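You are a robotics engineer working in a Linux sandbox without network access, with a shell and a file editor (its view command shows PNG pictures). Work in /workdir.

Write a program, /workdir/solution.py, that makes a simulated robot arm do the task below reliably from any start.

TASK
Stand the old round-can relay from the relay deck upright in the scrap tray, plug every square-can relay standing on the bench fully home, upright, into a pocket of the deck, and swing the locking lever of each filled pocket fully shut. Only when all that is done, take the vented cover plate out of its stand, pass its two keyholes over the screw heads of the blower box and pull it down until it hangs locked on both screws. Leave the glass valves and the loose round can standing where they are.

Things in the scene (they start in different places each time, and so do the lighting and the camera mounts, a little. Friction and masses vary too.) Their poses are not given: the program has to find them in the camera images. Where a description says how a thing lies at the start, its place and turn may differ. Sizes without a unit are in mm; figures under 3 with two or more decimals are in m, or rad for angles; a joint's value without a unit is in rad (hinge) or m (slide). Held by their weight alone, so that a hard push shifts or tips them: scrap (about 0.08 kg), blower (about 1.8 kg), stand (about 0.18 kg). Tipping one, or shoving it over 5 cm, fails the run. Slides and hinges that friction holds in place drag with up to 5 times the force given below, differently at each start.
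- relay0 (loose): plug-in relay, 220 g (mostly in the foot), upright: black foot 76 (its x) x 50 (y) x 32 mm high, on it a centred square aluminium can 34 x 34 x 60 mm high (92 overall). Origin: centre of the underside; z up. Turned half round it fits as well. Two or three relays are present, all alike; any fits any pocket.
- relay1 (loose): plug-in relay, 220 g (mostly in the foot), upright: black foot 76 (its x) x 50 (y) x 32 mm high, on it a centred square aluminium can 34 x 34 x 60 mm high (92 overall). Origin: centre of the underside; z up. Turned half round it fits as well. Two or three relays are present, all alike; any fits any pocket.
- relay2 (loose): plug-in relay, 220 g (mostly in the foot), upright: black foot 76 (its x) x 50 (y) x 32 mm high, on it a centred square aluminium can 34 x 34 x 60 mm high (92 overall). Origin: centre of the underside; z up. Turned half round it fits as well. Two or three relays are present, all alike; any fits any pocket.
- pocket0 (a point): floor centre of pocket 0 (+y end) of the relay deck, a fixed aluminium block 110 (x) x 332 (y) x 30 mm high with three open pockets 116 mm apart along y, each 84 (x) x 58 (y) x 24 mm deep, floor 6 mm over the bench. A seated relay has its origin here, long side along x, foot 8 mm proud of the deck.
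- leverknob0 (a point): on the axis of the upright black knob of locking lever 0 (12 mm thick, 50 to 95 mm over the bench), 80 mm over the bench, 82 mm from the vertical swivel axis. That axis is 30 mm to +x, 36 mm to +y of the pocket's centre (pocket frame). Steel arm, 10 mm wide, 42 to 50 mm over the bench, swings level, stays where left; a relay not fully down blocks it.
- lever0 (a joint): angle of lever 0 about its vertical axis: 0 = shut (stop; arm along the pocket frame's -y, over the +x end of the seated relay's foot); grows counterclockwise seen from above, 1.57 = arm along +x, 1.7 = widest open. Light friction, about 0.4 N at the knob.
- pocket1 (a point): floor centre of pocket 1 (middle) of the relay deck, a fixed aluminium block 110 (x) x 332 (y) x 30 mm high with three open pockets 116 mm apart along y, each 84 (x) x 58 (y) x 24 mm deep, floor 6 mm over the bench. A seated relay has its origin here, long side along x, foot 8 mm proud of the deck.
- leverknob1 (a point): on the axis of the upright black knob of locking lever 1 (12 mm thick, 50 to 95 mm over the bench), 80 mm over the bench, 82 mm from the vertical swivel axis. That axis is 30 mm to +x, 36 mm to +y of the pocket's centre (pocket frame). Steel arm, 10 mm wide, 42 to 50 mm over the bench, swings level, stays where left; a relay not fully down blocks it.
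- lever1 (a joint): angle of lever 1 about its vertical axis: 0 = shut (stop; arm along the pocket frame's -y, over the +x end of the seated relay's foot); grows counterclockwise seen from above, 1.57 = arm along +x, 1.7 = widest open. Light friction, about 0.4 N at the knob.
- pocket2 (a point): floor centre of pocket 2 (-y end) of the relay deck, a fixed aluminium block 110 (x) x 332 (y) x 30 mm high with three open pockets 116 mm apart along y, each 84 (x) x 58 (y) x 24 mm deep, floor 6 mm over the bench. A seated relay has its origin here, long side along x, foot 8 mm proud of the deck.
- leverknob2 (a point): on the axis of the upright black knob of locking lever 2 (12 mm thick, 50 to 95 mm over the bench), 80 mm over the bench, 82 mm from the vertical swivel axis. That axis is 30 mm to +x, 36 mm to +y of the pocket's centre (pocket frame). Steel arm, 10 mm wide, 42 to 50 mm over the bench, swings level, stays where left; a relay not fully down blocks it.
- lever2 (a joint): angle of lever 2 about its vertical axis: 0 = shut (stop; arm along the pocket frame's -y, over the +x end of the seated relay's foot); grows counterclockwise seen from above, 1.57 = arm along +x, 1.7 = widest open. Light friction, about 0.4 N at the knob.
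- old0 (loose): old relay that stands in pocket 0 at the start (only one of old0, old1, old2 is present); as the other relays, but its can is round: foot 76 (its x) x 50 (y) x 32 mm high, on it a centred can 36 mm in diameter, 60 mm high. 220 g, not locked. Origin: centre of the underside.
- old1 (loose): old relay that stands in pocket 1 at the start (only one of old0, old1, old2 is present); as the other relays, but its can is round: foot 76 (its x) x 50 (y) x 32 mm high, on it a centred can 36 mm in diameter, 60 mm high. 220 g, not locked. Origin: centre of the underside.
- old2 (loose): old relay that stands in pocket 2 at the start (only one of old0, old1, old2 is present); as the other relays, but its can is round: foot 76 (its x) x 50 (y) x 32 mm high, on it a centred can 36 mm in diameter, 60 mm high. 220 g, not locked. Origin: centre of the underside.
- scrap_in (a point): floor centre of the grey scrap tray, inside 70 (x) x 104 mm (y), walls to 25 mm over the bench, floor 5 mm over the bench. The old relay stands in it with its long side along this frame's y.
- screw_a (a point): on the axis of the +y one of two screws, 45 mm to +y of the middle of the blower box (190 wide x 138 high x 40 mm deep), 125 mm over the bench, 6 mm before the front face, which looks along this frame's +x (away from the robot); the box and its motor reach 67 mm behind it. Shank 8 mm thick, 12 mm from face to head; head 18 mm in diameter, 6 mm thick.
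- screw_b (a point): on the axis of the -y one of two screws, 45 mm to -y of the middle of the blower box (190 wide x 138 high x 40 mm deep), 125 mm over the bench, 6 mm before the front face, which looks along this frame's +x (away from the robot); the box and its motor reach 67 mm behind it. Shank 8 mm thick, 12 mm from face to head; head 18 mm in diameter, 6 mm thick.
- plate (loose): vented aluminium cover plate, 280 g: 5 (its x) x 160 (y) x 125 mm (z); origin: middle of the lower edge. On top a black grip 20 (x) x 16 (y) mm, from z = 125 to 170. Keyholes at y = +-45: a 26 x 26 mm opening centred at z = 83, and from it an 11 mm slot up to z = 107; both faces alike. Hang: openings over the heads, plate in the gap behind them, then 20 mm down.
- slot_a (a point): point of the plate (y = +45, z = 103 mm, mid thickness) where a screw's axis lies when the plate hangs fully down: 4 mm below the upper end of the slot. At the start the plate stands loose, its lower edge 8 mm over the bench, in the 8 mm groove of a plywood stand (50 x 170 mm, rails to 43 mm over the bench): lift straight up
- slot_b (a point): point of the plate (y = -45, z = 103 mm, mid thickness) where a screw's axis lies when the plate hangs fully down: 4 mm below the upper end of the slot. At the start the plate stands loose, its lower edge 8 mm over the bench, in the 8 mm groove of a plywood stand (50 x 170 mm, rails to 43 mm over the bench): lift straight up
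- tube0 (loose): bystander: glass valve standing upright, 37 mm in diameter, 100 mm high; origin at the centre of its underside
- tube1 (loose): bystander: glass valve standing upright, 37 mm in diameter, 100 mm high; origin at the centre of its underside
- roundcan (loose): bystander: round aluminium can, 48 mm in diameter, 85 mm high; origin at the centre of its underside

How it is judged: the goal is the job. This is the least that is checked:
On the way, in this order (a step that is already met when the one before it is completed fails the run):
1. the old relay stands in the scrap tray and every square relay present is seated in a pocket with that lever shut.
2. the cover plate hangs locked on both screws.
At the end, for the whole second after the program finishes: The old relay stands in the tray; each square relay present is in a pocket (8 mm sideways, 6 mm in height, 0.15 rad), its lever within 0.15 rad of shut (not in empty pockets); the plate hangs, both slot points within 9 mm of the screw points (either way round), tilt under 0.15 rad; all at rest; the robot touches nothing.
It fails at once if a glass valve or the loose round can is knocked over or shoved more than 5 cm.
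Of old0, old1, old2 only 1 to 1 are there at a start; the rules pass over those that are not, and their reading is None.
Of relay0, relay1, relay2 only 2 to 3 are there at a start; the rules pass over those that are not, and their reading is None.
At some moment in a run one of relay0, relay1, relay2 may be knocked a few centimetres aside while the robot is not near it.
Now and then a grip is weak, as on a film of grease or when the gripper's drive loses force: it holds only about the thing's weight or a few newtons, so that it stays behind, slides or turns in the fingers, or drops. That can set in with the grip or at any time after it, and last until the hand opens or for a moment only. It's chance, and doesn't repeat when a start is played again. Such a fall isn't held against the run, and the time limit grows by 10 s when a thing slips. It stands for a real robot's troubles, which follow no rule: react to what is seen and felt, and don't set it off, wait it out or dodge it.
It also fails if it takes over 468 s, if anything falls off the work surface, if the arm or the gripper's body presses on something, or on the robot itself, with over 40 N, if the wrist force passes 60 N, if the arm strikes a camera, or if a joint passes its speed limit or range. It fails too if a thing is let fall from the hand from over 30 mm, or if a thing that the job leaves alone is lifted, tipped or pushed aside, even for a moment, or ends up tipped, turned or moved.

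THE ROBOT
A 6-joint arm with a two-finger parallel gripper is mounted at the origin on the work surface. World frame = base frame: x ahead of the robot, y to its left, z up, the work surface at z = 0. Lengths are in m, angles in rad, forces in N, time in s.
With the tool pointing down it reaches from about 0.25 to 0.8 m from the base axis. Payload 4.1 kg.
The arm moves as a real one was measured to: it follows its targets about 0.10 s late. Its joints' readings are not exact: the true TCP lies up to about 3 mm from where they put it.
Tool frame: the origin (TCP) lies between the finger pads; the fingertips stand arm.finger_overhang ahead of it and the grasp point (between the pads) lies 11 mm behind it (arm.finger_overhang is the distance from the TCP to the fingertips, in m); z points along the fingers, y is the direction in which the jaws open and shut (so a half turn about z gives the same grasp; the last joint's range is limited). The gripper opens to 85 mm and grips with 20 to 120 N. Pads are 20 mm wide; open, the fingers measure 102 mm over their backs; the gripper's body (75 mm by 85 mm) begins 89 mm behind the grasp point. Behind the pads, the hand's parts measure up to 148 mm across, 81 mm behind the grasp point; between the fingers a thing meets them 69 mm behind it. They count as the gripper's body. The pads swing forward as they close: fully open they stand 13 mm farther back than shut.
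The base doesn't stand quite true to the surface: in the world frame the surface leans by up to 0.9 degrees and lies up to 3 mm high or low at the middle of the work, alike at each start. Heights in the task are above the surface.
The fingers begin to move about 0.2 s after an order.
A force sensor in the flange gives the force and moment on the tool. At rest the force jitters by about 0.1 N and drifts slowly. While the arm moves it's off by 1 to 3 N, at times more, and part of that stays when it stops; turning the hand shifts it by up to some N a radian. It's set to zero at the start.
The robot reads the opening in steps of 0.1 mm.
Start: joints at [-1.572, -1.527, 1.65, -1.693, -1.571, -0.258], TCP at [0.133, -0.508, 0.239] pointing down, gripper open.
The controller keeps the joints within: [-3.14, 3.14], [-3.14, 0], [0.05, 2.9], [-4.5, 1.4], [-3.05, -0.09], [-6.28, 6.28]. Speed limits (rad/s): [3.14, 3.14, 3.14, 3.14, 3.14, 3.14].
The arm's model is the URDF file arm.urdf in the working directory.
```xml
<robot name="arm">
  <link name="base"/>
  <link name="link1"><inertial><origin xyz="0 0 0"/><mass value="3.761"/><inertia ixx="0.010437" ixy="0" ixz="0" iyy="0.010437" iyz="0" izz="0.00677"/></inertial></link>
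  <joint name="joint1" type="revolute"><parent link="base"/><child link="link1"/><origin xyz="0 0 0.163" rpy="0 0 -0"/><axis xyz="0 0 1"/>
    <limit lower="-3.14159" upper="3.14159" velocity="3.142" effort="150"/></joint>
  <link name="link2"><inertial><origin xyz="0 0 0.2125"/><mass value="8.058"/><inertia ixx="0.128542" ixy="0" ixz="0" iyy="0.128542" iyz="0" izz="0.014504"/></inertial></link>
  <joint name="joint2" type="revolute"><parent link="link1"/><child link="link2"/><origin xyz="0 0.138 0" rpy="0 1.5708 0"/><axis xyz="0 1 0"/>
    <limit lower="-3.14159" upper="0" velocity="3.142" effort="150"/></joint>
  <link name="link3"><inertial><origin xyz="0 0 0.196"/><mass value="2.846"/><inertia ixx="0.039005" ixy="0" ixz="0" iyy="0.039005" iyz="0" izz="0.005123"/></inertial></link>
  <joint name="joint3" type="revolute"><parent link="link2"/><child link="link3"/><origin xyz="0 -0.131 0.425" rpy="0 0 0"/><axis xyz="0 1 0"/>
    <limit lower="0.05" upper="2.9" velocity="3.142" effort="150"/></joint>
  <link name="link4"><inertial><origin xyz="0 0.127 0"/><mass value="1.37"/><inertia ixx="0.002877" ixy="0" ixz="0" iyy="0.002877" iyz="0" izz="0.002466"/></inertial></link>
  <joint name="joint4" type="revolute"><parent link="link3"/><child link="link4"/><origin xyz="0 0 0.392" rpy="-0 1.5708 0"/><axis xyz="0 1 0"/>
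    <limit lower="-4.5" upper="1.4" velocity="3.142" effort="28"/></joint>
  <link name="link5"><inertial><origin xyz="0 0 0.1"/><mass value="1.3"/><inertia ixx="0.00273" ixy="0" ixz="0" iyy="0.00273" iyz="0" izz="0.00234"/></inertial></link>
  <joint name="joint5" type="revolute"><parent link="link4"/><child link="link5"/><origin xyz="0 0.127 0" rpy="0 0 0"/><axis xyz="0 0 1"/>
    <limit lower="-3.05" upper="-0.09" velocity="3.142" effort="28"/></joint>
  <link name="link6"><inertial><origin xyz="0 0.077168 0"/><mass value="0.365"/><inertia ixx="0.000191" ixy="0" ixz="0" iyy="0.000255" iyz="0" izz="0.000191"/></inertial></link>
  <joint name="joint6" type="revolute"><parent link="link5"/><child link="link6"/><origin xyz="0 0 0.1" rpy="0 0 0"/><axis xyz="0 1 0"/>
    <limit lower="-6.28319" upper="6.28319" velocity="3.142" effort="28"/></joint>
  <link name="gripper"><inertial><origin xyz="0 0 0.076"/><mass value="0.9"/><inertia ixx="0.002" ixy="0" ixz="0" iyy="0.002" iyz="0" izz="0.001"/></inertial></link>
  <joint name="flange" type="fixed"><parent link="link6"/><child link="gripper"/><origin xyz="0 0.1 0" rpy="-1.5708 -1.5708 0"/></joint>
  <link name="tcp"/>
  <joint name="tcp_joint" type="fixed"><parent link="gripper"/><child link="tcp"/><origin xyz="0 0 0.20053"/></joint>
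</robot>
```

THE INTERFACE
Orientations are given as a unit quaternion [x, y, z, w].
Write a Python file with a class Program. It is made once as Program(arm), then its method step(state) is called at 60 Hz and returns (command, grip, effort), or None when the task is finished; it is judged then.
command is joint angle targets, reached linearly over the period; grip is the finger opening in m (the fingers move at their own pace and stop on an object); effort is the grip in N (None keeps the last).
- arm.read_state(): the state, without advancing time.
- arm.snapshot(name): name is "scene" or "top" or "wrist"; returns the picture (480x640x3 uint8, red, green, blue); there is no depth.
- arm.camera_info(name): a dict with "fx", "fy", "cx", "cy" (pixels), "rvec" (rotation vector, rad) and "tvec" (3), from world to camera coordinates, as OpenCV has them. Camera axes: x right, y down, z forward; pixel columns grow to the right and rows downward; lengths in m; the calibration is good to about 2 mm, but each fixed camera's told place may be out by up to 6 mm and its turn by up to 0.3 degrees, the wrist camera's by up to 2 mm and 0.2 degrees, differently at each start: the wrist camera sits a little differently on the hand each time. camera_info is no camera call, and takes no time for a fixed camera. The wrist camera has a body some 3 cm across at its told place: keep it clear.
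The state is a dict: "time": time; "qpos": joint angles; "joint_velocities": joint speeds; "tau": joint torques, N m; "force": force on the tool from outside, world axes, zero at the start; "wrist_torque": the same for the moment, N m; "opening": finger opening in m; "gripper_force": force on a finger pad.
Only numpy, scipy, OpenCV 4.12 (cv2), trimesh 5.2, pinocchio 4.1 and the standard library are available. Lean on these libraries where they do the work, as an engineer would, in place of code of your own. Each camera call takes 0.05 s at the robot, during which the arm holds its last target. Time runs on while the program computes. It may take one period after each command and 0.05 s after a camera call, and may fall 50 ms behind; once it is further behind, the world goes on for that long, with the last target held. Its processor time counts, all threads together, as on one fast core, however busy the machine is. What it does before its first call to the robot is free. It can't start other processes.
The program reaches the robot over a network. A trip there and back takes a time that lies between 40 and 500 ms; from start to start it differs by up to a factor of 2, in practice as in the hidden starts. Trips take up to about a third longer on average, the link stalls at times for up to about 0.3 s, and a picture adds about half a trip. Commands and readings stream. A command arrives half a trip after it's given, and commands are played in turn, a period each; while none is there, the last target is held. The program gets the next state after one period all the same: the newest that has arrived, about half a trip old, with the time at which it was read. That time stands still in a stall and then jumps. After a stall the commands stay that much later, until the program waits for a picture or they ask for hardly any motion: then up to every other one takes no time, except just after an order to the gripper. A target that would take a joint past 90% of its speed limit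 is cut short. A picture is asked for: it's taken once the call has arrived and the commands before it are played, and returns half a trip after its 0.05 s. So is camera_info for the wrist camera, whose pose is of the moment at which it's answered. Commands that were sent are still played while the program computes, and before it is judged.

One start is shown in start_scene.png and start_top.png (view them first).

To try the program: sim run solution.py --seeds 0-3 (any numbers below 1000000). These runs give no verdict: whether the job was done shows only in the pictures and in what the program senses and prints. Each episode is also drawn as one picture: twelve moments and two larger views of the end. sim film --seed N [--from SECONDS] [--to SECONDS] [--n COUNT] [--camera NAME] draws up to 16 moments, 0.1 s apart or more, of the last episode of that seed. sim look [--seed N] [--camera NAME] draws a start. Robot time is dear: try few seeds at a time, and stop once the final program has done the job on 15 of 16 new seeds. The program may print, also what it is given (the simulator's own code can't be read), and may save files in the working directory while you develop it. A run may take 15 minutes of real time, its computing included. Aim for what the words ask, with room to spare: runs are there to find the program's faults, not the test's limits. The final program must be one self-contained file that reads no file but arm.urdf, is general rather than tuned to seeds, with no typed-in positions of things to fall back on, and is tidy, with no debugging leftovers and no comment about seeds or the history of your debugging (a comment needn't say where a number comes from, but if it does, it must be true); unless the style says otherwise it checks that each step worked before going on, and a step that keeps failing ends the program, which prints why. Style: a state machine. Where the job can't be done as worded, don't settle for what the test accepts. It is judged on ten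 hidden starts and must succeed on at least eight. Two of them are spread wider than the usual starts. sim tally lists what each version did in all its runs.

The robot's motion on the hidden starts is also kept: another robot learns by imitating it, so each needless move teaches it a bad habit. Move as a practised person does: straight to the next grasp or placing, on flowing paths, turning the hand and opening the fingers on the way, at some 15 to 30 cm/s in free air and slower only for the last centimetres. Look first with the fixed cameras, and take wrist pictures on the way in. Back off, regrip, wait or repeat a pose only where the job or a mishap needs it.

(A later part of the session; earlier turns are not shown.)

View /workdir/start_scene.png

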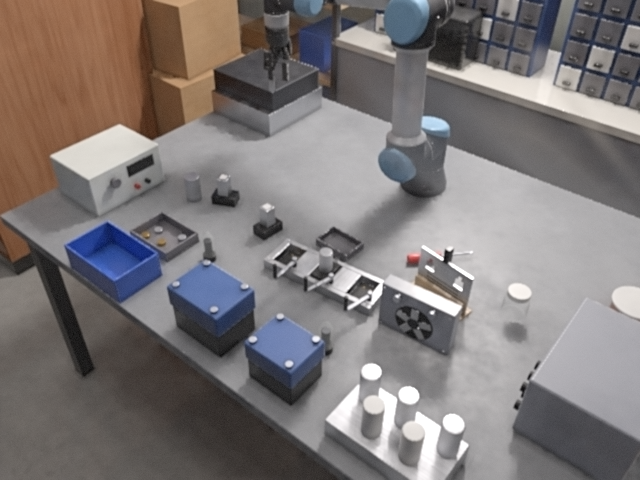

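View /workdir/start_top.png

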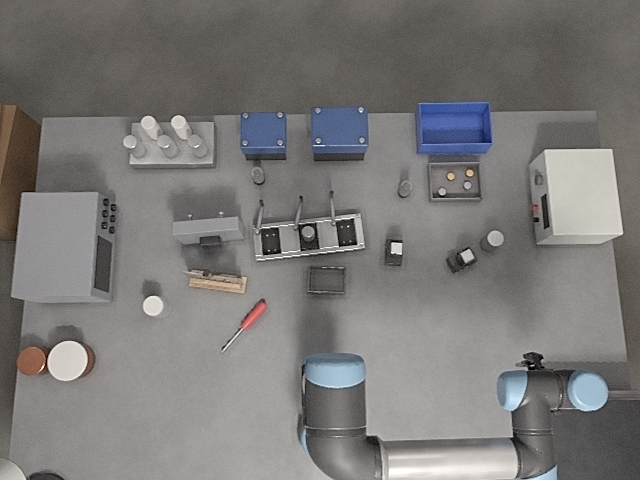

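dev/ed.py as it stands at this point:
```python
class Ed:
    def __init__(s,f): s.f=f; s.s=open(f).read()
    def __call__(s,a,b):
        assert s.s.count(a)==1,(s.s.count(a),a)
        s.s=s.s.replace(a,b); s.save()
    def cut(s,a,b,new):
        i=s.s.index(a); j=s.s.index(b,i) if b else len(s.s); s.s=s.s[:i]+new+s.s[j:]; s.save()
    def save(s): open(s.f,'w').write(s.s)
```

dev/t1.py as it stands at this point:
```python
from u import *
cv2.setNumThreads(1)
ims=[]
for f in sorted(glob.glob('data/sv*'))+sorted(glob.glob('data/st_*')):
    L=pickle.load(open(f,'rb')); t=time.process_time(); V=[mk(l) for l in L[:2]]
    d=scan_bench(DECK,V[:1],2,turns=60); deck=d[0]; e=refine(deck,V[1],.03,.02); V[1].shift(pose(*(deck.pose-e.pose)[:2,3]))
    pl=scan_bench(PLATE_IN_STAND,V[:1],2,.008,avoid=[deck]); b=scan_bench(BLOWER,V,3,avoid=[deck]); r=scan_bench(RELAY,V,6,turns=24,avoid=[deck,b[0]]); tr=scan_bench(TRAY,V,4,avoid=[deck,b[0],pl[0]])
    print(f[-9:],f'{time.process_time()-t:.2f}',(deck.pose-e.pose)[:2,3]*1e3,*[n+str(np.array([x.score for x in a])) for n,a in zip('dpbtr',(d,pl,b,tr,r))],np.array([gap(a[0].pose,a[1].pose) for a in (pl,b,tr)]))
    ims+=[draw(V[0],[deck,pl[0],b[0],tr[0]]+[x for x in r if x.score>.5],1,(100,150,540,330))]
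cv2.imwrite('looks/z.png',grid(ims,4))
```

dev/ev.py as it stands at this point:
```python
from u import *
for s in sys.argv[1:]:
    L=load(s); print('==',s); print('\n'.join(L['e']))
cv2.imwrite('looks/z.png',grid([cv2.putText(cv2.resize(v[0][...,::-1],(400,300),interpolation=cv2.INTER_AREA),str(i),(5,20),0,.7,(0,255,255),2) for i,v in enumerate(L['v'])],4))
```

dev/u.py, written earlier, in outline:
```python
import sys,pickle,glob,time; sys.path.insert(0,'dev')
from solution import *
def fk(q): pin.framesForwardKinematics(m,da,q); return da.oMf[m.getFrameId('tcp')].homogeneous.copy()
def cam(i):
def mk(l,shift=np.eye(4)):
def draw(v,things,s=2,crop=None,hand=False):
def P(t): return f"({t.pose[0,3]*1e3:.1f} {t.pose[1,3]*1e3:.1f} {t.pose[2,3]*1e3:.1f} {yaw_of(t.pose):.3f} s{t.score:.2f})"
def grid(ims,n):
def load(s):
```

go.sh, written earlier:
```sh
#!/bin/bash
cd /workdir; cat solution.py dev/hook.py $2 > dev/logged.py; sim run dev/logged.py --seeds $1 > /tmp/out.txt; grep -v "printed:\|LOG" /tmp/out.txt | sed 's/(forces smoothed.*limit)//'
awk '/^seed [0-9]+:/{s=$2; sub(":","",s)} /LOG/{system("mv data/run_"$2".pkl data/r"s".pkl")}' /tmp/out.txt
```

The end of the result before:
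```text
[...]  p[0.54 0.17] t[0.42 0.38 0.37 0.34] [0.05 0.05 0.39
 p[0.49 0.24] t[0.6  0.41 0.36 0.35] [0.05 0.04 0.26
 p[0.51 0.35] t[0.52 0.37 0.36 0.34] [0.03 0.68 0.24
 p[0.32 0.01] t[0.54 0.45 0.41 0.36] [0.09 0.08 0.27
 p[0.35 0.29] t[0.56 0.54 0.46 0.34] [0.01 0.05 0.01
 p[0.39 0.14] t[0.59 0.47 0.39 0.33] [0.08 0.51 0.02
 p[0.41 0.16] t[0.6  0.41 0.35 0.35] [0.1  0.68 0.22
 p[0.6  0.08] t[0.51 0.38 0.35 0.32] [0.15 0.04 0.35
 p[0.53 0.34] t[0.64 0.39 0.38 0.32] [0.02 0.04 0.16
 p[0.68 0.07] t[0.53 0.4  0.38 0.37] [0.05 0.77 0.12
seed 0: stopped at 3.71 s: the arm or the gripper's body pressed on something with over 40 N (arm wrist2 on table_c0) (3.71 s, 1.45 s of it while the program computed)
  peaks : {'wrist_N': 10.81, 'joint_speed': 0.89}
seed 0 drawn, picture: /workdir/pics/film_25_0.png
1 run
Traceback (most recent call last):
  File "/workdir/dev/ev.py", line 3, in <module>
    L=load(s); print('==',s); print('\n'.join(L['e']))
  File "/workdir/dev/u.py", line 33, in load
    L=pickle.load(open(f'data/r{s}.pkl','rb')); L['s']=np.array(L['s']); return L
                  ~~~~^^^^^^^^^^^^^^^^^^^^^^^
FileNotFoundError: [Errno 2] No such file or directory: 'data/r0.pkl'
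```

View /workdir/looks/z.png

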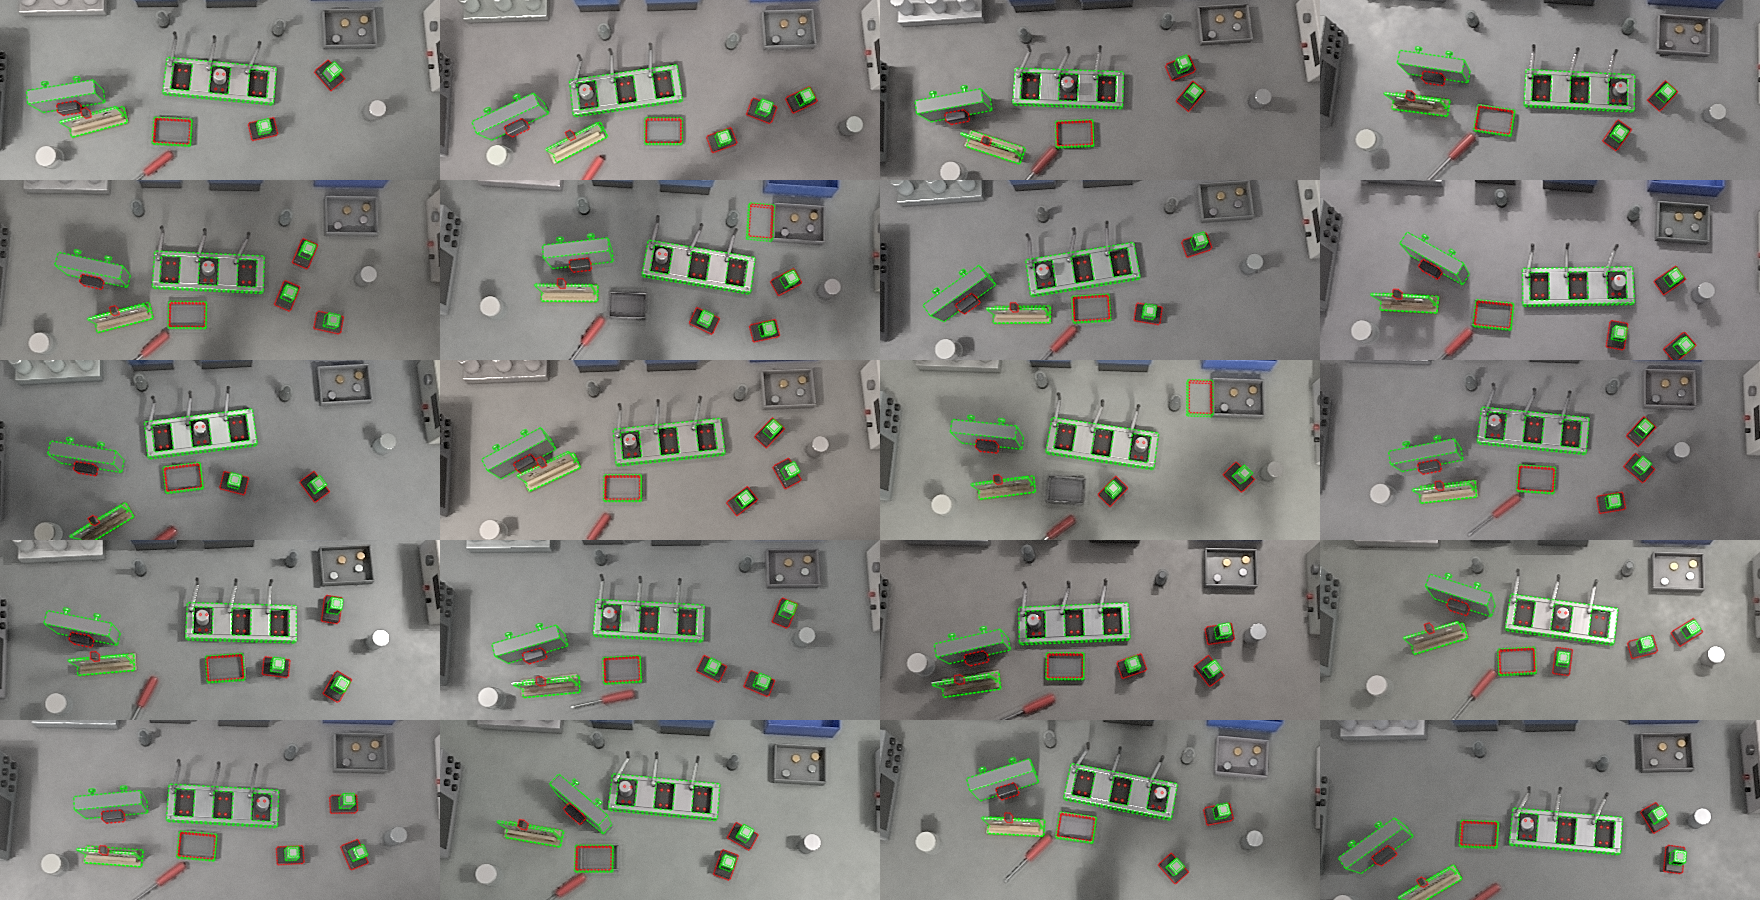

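```bash
cd /workdir; python3 - <<'E'
import sys; sys.path.insert(0,'dev')
from ed import Ed
R=Ed('solution.py')
R("*row[3:] / TURN_RADIUS) for","*row[3:] / TURN_RADIUS) @ DOWN for")
R("        if joints is None:\n","        if joints is None or np.abs(joints - self.joints).max() > 0.1:\n")
R("""    shape.spot("light", [(x, y, 5) for x in (-12, 12) for y in (-28, 0, 28)])
""","""    shape.spot("streak", [(x, y, 18) for x in (-37, 37) for y in (-40, -20, 0, 20, 40)])
    shape.spot("streak", [(x, y, 18) for x in (-24, -8, 8, 24) for y in (-54, 54)])
""")
R("""        self.cues = {"dark": dark, "light": -dark, "wood": wood}""","""        width = 2 * round(0.014 * self.focal / self.eye[2]) + 1
        smooth = cv2.GaussianBlur(self.grey, (0, 0), width / 9)
        streak = cv2.morphologyEx(smooth, cv2.MORPH_BLACKHAT, np.ones((width, width)))  # narrow and dark
        self.cues = {"dark": dark, "light": -dark, "wood": wood, "streak": np.minimum(streak / 0.06 - 1, 1)}""")
H=Ed('dev/hook.py')
H("""        n=f"{_tm.time_ns()//1000%10**9}"; _pk.dump(_L,open(f'data/run_{n}.pkl','wb')); print('LOG',n)""","""        with open(f'data/run_{s._id}.pkl','ab') as f: _pk.dump({k:v[s._k[k]:] for k,v in _L.items()},f)
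        s._k={k:len(v) for k,v in _L.items()}""")
H("s._n=None","s._n=None; s._id=_tm.time_ns()//1000%10**9; print('LOG',s._id); s._k=dict(v=0,s=0,e=0)")
H("        if r is None: s._dump()\n        elif","        if r is None or len(_L['s'])%10==0: s._dump()\n        if r and")
U=Ed('dev/u.py')
U("    L=pickle.load(open(f'data/r{s}.pkl','rb')); L['s']","""    L=dict(v=[],s=[],e=[]); f=open(f'data/r{s}.pkl','rb')
    while f.peek(1):
        for k,v in pickle.load(f).items(): L[k]+=v
    L['s']""")
E
OMP_NUM_THREADS=1 python3 dev/t1.py | cut -d']' -f5,7; dev/go.sh 0; python3 dev/ev.py 0
```

View /workdir/looks/z.png

```text
 t[0.56 0.27 0.27 0.27] [0.03 0.04 0.51
 t[0.43 0.32 0.31 0.29] [0.05 0.82 0.31
 t[0.52 0.25 0.24 0.19] [0.05 0.03 0.02
 t[0.51 0.33 0.32 0.27] [0.05 0.04 0.38
 t[0.45 0.33 0.29 0.26] [0.09 0.08 0.03
 t[0.65 0.36 0.34 0.22] [0.08 0.04 0.02
 t[0.47 0.34 0.34 0.34] [0.05 0.05 0.37
 t[0.57 0.31 0.28 0.27] [0.06 0.04 0.54
 t[0.52 0.29 0.28 0.22] [0.02 0.62 0.39
 t[0.52 0.28 0.26 0.25] [0.01 0.05 0.35
 t[0.55 0.28 0.25 0.25] [0.05 0.05 0.14
 t[0.5  0.28 0.24 0.24] [0.05 0.04 0.36
 t[0.51 0.39 0.26 0.25] [0.03 0.68 0.02
 t[0.51 0.33 0.28 0.27] [0.09 0.08 0.27
 t[0.46 0.45 0.3  0.25] [0.01 0.05 0.01
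 t[0.47 0.34 0.3  0.28] [0.08 0.51 0.37
 t[0.56 0.37 0.33 0.32] [0.1  0.68 0.02
 t[0.5  0.45 0.3  0.29] [0.15 0.04 0.01
 t[0.48 0.32 0.26 0.22] [0.02 0.04 0.42
 t[0.52 0.3  0.3  0.23] [0.05 0.77 0.02
seed 0: ran (10.61 s, 1.57 s of it while the program computed)
  peaks : {'wrist_N': 5.69, 'joint_speed': 0.32}
    Stopped in place_relay: dropped.
seed 0 drawn, picture: /workdir/pics/film_26_0.png
1 run
== 0
  view 0 t=0.16 fixed
  view 1 t=0.16 fixed
   refine DECK(561.5 -19.5 0.0 r-0.000 p0.000 y-0.119 s0.39) moved 15.4
0.16 survey
2.61 pick_relay
  view 2 t=6.07 lag 0.04
   refine DECK(574.4 -16.7 0.0 r0.000 p0.000 y-0.114 s0.95) moved 3.1
   refine OLD_RELAY(573.1 -18.8 6.0 r-0.000 p0.000 y-0.150 s0.62) moved 3.3
7.77 place_relay
  view 3 t=9.18 lag 0.05
8.64 None
```

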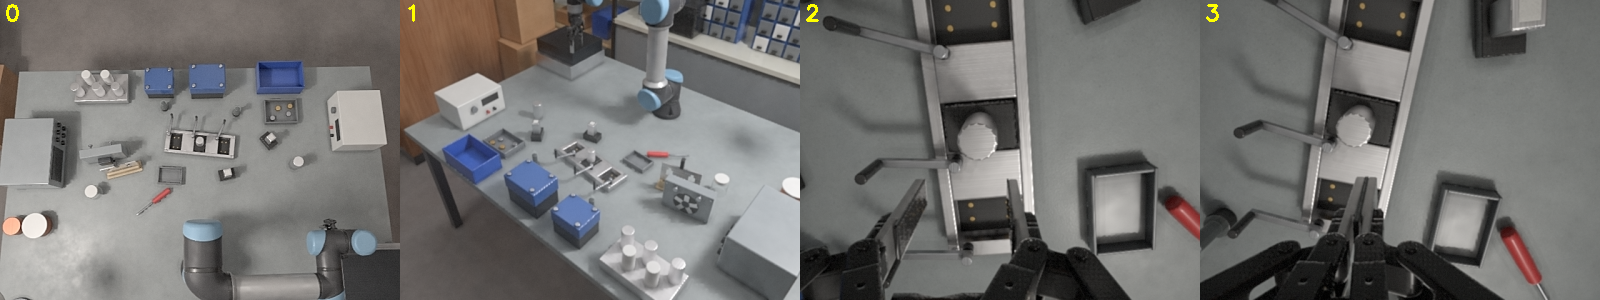

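```bash
cd /workdir; cat > dev/tr.py <<'E'
from u import *
S=load(sys.argv[1])['s']; a,b=map(float,sys.argv[2:4]); k=int(sys.argv[4]) if len(sys.argv)>4 else 4
for r in S[(S[:,0]>=a)&(S[:,0]<=b)][::k]: print(f"{r[0]:.2f} cz {r[3]*1e3:.1f} p {r[4]*1e3:.1f} {r[5]*1e3:.1f} {r[6]*1e3:.1f} F {r[7]:.1f} {r[8]:.1f} {r[9]:.1f} o {r[10]*1e3:.1f} g {r[11]:.1f} c {r[12]*1e3:.0f}")
E
python3 dev/tr.py 0 7 8.7; dev/go.sh 1-2; python3 dev/ev.py 2 1
```

View /workdir/looks/z.png

```text
7.00 cz 72.0 p 573.3 -18.1 108.3 F 1.8 -0.9 -2.3 o 56.0 g 0.0 c 56
7.07 cz 72.0 p 573.1 -18.7 101.1 F 1.6 -0.8 0.5 o 56.0 g 0.0 c 0
7.09 cz 72.0 p 573.2 -18.8 98.6 F 1.4 -0.3 0.6 o 56.0 g 0.0 c 0
7.16 cz 72.0 p 573.2 -18.9 91.0 F 2.4 -0.2 1.1 o 56.0 g 0.0 c 0
7.26 cz 72.0 p 573.1 -18.8 79.9 F 1.8 -0.5 -1.0 o 56.0 g 0.0 c 0
7.33 cz 72.0 p 572.9 -18.8 74.5 F 1.9 -1.1 -1.2 o 56.0 g 0.0 c 0
7.40 cz 72.0 p 573.0 -18.8 72.6 F 2.0 -1.0 -0.2 o 56.0 g 0.0 c 0
7.46 cz 72.0 p 573.0 -18.8 72.1 F 1.9 -0.9 -0.2 o 56.0 g 0.0 c 0
7.53 cz 72.0 p 573.1 -18.8 72.0 F 2.3 -1.0 -0.3 o 56.0 g 0.0 c 0
7.60 cz 72.0 p 573.1 -18.8 72.0 F 2.2 -1.0 -0.2 o 47.6 g 0.0 c 0
7.67 cz 72.0 p 573.1 -18.8 72.0 F 2.4 -0.8 -0.6 o 37.6 g 0.0 c 0
7.73 cz 72.0 p 573.3 -18.9 72.3 F 2.8 -0.7 2.3 o 34.2 g 31.2 c 0
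7.80 cz 72.3 p 573.3 -18.9 72.3 F 2.9 -0.6 2.5 o 34.2 g 31.3 c 0
7.87 cz 74.6 p 573.3 -18.9 72.3 F 2.6 -0.8 2.5 o 34.2 g 31.3 c 0
7.88 cz 80.5 p 573.3 -18.9 72.3 F 2.7 -0.5 2.2 o 34.2 g 31.3 c 0
7.94 cz 90.5 p 573.3 -18.9 72.2 F 2.7 -0.5 2.1 o 34.2 g 31.2 c 0
8.05 cz 104.5 p 573.3 -18.9 72.2 F 2.8 -0.5 1.9 o 34.2 g 31.2 c 0
8.13 cz 121.8 p 573.2 -18.9 72.3 F 3.0 -1.0 -2.3 o 34.2 g 30.9 c 0
8.20 cz 140.4 p 572.9 -18.8 73.2 F 2.0 -0.8 -3.5 o 34.2 g 30.2 c 0
8.27 cz 158.4 p 572.7 -18.7 77.0 F 2.0 -0.6 -4.0 o 34.1 g 30.1 c 0
8.32 cz 173.1 p 572.8 -18.7 82.8 F 2.0 -2.2 -3.4 o 33.9 g 30.1 c 0
8.39 cz 183.2 p 572.7 -18.7 92.9 F 1.7 -1.0 -3.6 o 33.3 g 30.0 c 0
8.43 cz 189.0 p 572.8 -18.8 101.3 F 1.3 -1.6 -3.8 o 32.8 g 29.9 c 0
8.50 cz 191.2 p 573.0 -18.8 117.7 F 2.0 -0.2 -0.8 o 20.9 g 0.0 c 0
8.57 cz 191.3 p 573.4 -18.9 133.7 F 2.2 -1.4 -2.4 o 2.8 g 0.0 c 0
8.64 cz 191.3 p 572.4 -18.2 148.2 F 2.1 -2.3 -0.9 o 0.0 g 0.0 c 0
seed 1: stopped at 22.90 s: the force at the wrist passed 60 N (22.9 s, 1.55 s of it while the program computed)
  peaks : {'wrist_N': 61.26, 'joint_speed': 0.58}
seed 2: stopped at 21.99 s: the force at the wrist passed 60 N (21.99 s, 1.61 s of it while the program computed)
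  peaks : {'wrist_N': 61.36, 'joint_speed': 0.56}
seed 1 drawn, picture: /workdir/pics/film_28_1.png
seed 2 drawn, picture: /workdir/pics/film_28_2.png
2 run
== 2
  view 0 t=0.24 fixed
  view 1 t=0.24 fixed
   refine DECK(561.1 87.2 -0.0 r0.000 p0.000 y-0.095 s0.49) moved 10.3
0.24 survey
2.64 pick_relay
  view 2 t=6.56 lag 0.02
   refine DECK(558.3 79.9 -0.0 r-0.000 p0.000 y-0.098 s0.87) moved 8.1
   refine OLD_RELAY(554.8 78.9 6.0 r0.000 p0.000 y-0.095 s0.52) moved 4.5
8.31 place_relay
  view 3 t=10.91 lag 0.14
   inhand OLD_RELAY(0.4 1.5 -3.2 r0.006 p0.003 y0.003 s0.62)
   refine TRAY(416.9 62.1 -0.0 r-0.000 p-0.000 y-0.029 s0.54) moved 7.3
13.22 pick_relay
  view 4 t=16.20 lag 0.02
   refine RELAY(510.3 -291.2 -0.0 r0.000 p0.000 y-0.776 s0.79) moved 1.4
17.97 place_relay
  view 5 t=20.59 lag 0.21
   inhand RELAY(0.9 9.1 -1.3 r0.106 p-0.013 y-0.005 s0.55)
   lever 2 1.455 s0.59
== 1
  view 0 t=0.22 fixed
  view 1 t=0.22 fixed
   refine DECK(560.3 97.7 -0.0 r-0.000 p0.000 y0.115 s0.51) moved 14.5
0.22 survey
2.92 pick_relay
  view 2 t=7.12 lag 0.03
   refine DECK(555.4 94.7 -0.0 r-0.000 p0.000 y0.111 s0.86) moved 12.1
   refine OLD_RELAY(539.2 205.8 6.0 r-0.000 p0.000 y0.112 s0.48) moved 6.2
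9.03 place_relay
  view 3 t=12.00 lag 0.24
   inhand OLD_RELAY(2.4 4.2 -1.8 r0.010 p-0.006 y-0.002 s0.61)
   refine TRAY(421.4 -14.6 0.0 r-0.000 p-0.000 y-0.027 s0.46) moved 6.3
14.50 pick_relay
  view 4 t=16.62 lag 0.02
   refine RELAY(387.7 -190.5 -0.0 r0.000 p-0.000 y1.853 s0.72) moved 6.1
18.44 place_relay
  view 5 t=21.43 lag 0.19
   inhand RELAY(2.1 7.7 1.7 r0.108 p-0.012 y-0.002 s0.55)
   lever 2 1.435 s0.66
```

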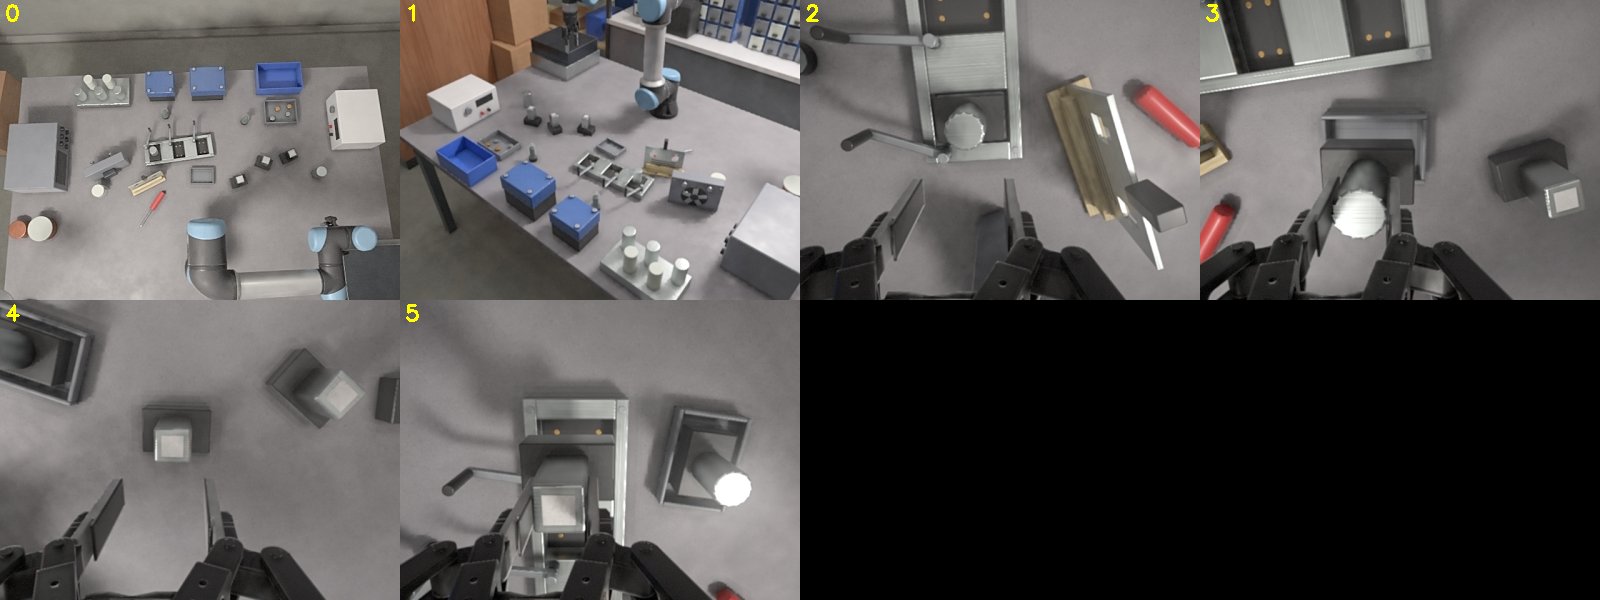

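```bash
cd /workdir; python3 dev/tr.py 1 13.0 14.5 5;echo; python3 dev/tr.py 2 12.1 13.2 5; echo; python3 dev/tr.py 1 22.3 23 2; cat > dev/t4.py <<'E'
from u import *
ims=[]
for s in (1,2):
    L=load(s)
    for k,sh in ((3,OLD_RELAY),(5,RELAY)):
        v=vw(L,k); g=Thing(sh,v.hand[0].pose@inverse(RELAY_GRASP)); r=fit(g,v,HELD,radii=(8,5,3,2)); print((inverse(g.pose)@r.pose)[:3,3]*1e3,r.score,L['v'][k][4])
        ims.append(draw(v,[r],4,(160,190,400,400),True))
cv2.imwrite('looks/z.png',grid(ims,2))
E
python3 dev/t4.py
```

View /workdir/looks/z.png

```text
13.01 cz 74.6 p 425.5 -16.6 118.3 F 1.1 3.8 -1.6 o 34.2 g 30.9 c 0
13.07 cz 72.8 p 425.0 -16.6 110.2 F 1.4 5.0 -2.9 o 34.2 g 30.9 c 0
13.15 cz 72.0 p 424.7 -16.5 101.1 F 1.0 5.1 -2.4 o 34.2 g 30.9 c 0
13.23 cz 71.9 p 424.7 -16.6 94.5 F 1.9 5.1 -2.3 o 34.2 g 30.9 c 0
13.32 cz 71.9 p 424.8 -16.6 88.0 F 2.0 5.4 -2.7 o 34.2 g 30.9 c 0
13.41 cz 71.9 p 424.7 -16.6 82.4 F 1.2 4.5 -2.9 o 34.2 g 30.9 c 0
13.48 cz 71.9 p 424.7 -16.5 78.6 F 1.3 4.8 -2.6 o 34.2 g 30.9 c 0
13.57 cz 71.9 p 424.7 -16.6 76.0 F 1.6 4.7 -2.3 o 34.2 g 30.9 c 0
13.62 cz 71.9 p 424.7 -16.6 74.5 F 1.8 4.9 -2.6 o 34.2 g 30.9 c 0
13.71 cz 71.9 p 424.7 -16.6 72.7 F 1.4 5.1 -2.9 o 34.2 g 30.9 c 0
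13.79 cz 71.9 p 424.8 -16.6 72.0 F 2.0 5.3 -0.1 o 34.2 g 31.2 c 0
13.88 cz 71.9 p 424.9 -16.6 71.9 F 1.5 5.1 1.1 o 34.2 g 31.3 c 56
13.93 cz 71.9 p 424.9 -16.6 71.9 F 1.3 5.5 0.7 o 34.2 g 31.3 c 56
14.01 cz 71.9 p 424.9 -16.6 71.9 F 1.3 5.4 0.8 o 34.2 g 31.3 c 56
14.17 cz 71.9 p 424.9 -16.6 71.9 F 1.4 5.2 0.8 o 34.2 g 31.3 c 56
14.25 cz 71.9 p 424.9 -16.6 71.9 F 1.2 5.5 0.9 o 34.2 g 31.3 c 56
14.34 cz 71.9 p 424.9 -16.6 71.9 F 1.1 5.6 0.9 o 34.2 g 31.3 c 56
14.43 cz 71.9 p 424.9 -16.6 71.9 F 1.5 5.3 0.7 o 34.2 g 31.3 c 56
14.50 cz 71.9 p 424.8 -16.6 71.9 F 1.3 5.5 -0.4 o 37.8 g 0.0 c 56

12.11 cz 73.2 p 417.8 61.4 85.7 F -0.5 1.8 -2.1 o 34.2 g 30.9 c 0
12.19 cz 73.2 p 417.7 61.4 80.9 F -0.1 1.5 -1.6 o 34.2 g 30.9 c 0
12.27 cz 73.2 p 417.8 61.4 78.2 F 0.2 1.0 -1.3 o 34.2 g 30.9 c 0
12.32 cz 73.2 p 417.8 61.4 76.7 F -0.1 1.2 -1.8 o 34.2 g 30.9 c 0
12.38 cz 73.2 p 417.8 61.4 75.9 F -0.0 1.6 -1.3 o 34.2 g 30.9 c 0
12.46 cz 73.2 p 417.8 61.4 74.5 F 0.3 1.1 -1.3 o 34.2 g 30.9 c 0
12.59 cz 73.2 p 417.8 61.4 73.2 F -0.4 1.1 -1.7 o 34.2 g 30.9 c 0
12.64 cz 73.2 p 417.8 61.4 73.1 F -0.5 1.0 -1.3 o 34.2 g 30.9 c 56
12.76 cz 73.2 p 417.8 61.4 73.1 F -0.5 1.0 -1.3 o 34.2 g 30.9 c 56
12.84 cz 73.2 p 417.8 61.4 73.1 F 0.1 1.3 -1.5 o 34.2 g 30.9 c 56
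12.93 cz 73.2 p 417.8 61.4 73.1 F -0.5 0.9 -1.5 o 34.2 g 30.9 c 56
13.03 cz 73.2 p 417.8 61.4 73.1 F -0.3 1.2 -1.1 o 34.2 g 30.9 c 56
13.11 cz 73.2 p 417.8 61.4 73.1 F -0.1 1.0 -1.2 o 34.2 g 30.9 c 56
13.18 cz 73.2 p 417.8 61.4 73.1 F -0.3 1.1 -1.3 o 34.2 g 30.9 c 56

22.31 cz 86.4 p 568.2 -20.8 144.2 F 0.2 -0.5 -0.6 o 32.7 g 31.5 c 0
22.34 cz 84.1 p 568.2 -21.0 142.1 F -0.4 -0.3 0.2 o 32.7 g 31.5 c 0
22.38 cz 81.8 p 568.1 -21.1 139.2 F -0.4 -0.9 0.0 o 32.7 g 31.5 c 0
22.43 cz 79.5 p 567.8 -21.4 133.5 F 0.1 -0.4 -1.1 o 32.7 g 31.5 c 0
22.46 cz 77.7 p 567.6 -21.5 129.2 F 0.5 -0.5 -0.8 o 32.7 g 31.5 c 0
22.49 cz 76.2 p 567.3 -21.6 124.8 F -0.5 -0.2 0.3 o 32.7 g 31.5 c 0
22.52 cz 75.2 p 567.1 -21.7 120.1 F -0.5 -0.0 -0.4 o 32.7 g 31.5 c 0
22.56 cz 74.3 p 566.9 -21.7 115.5 F 0.3 0.5 -0.5 o 32.7 g 31.5 c 0
[ 2.37  4.2  -1.85] 0.6141859131598336 0.034210000000000004
[ 2.04 -0.61  0.64] 0.45710201095919045 0.032670000000000005
[ 0.43  1.35 -2.58] 0.6157701649894327 0.034210000000000004
[ 0.35  1.23 -3.08] 0.46459783509989855 0.032670000000000005
```

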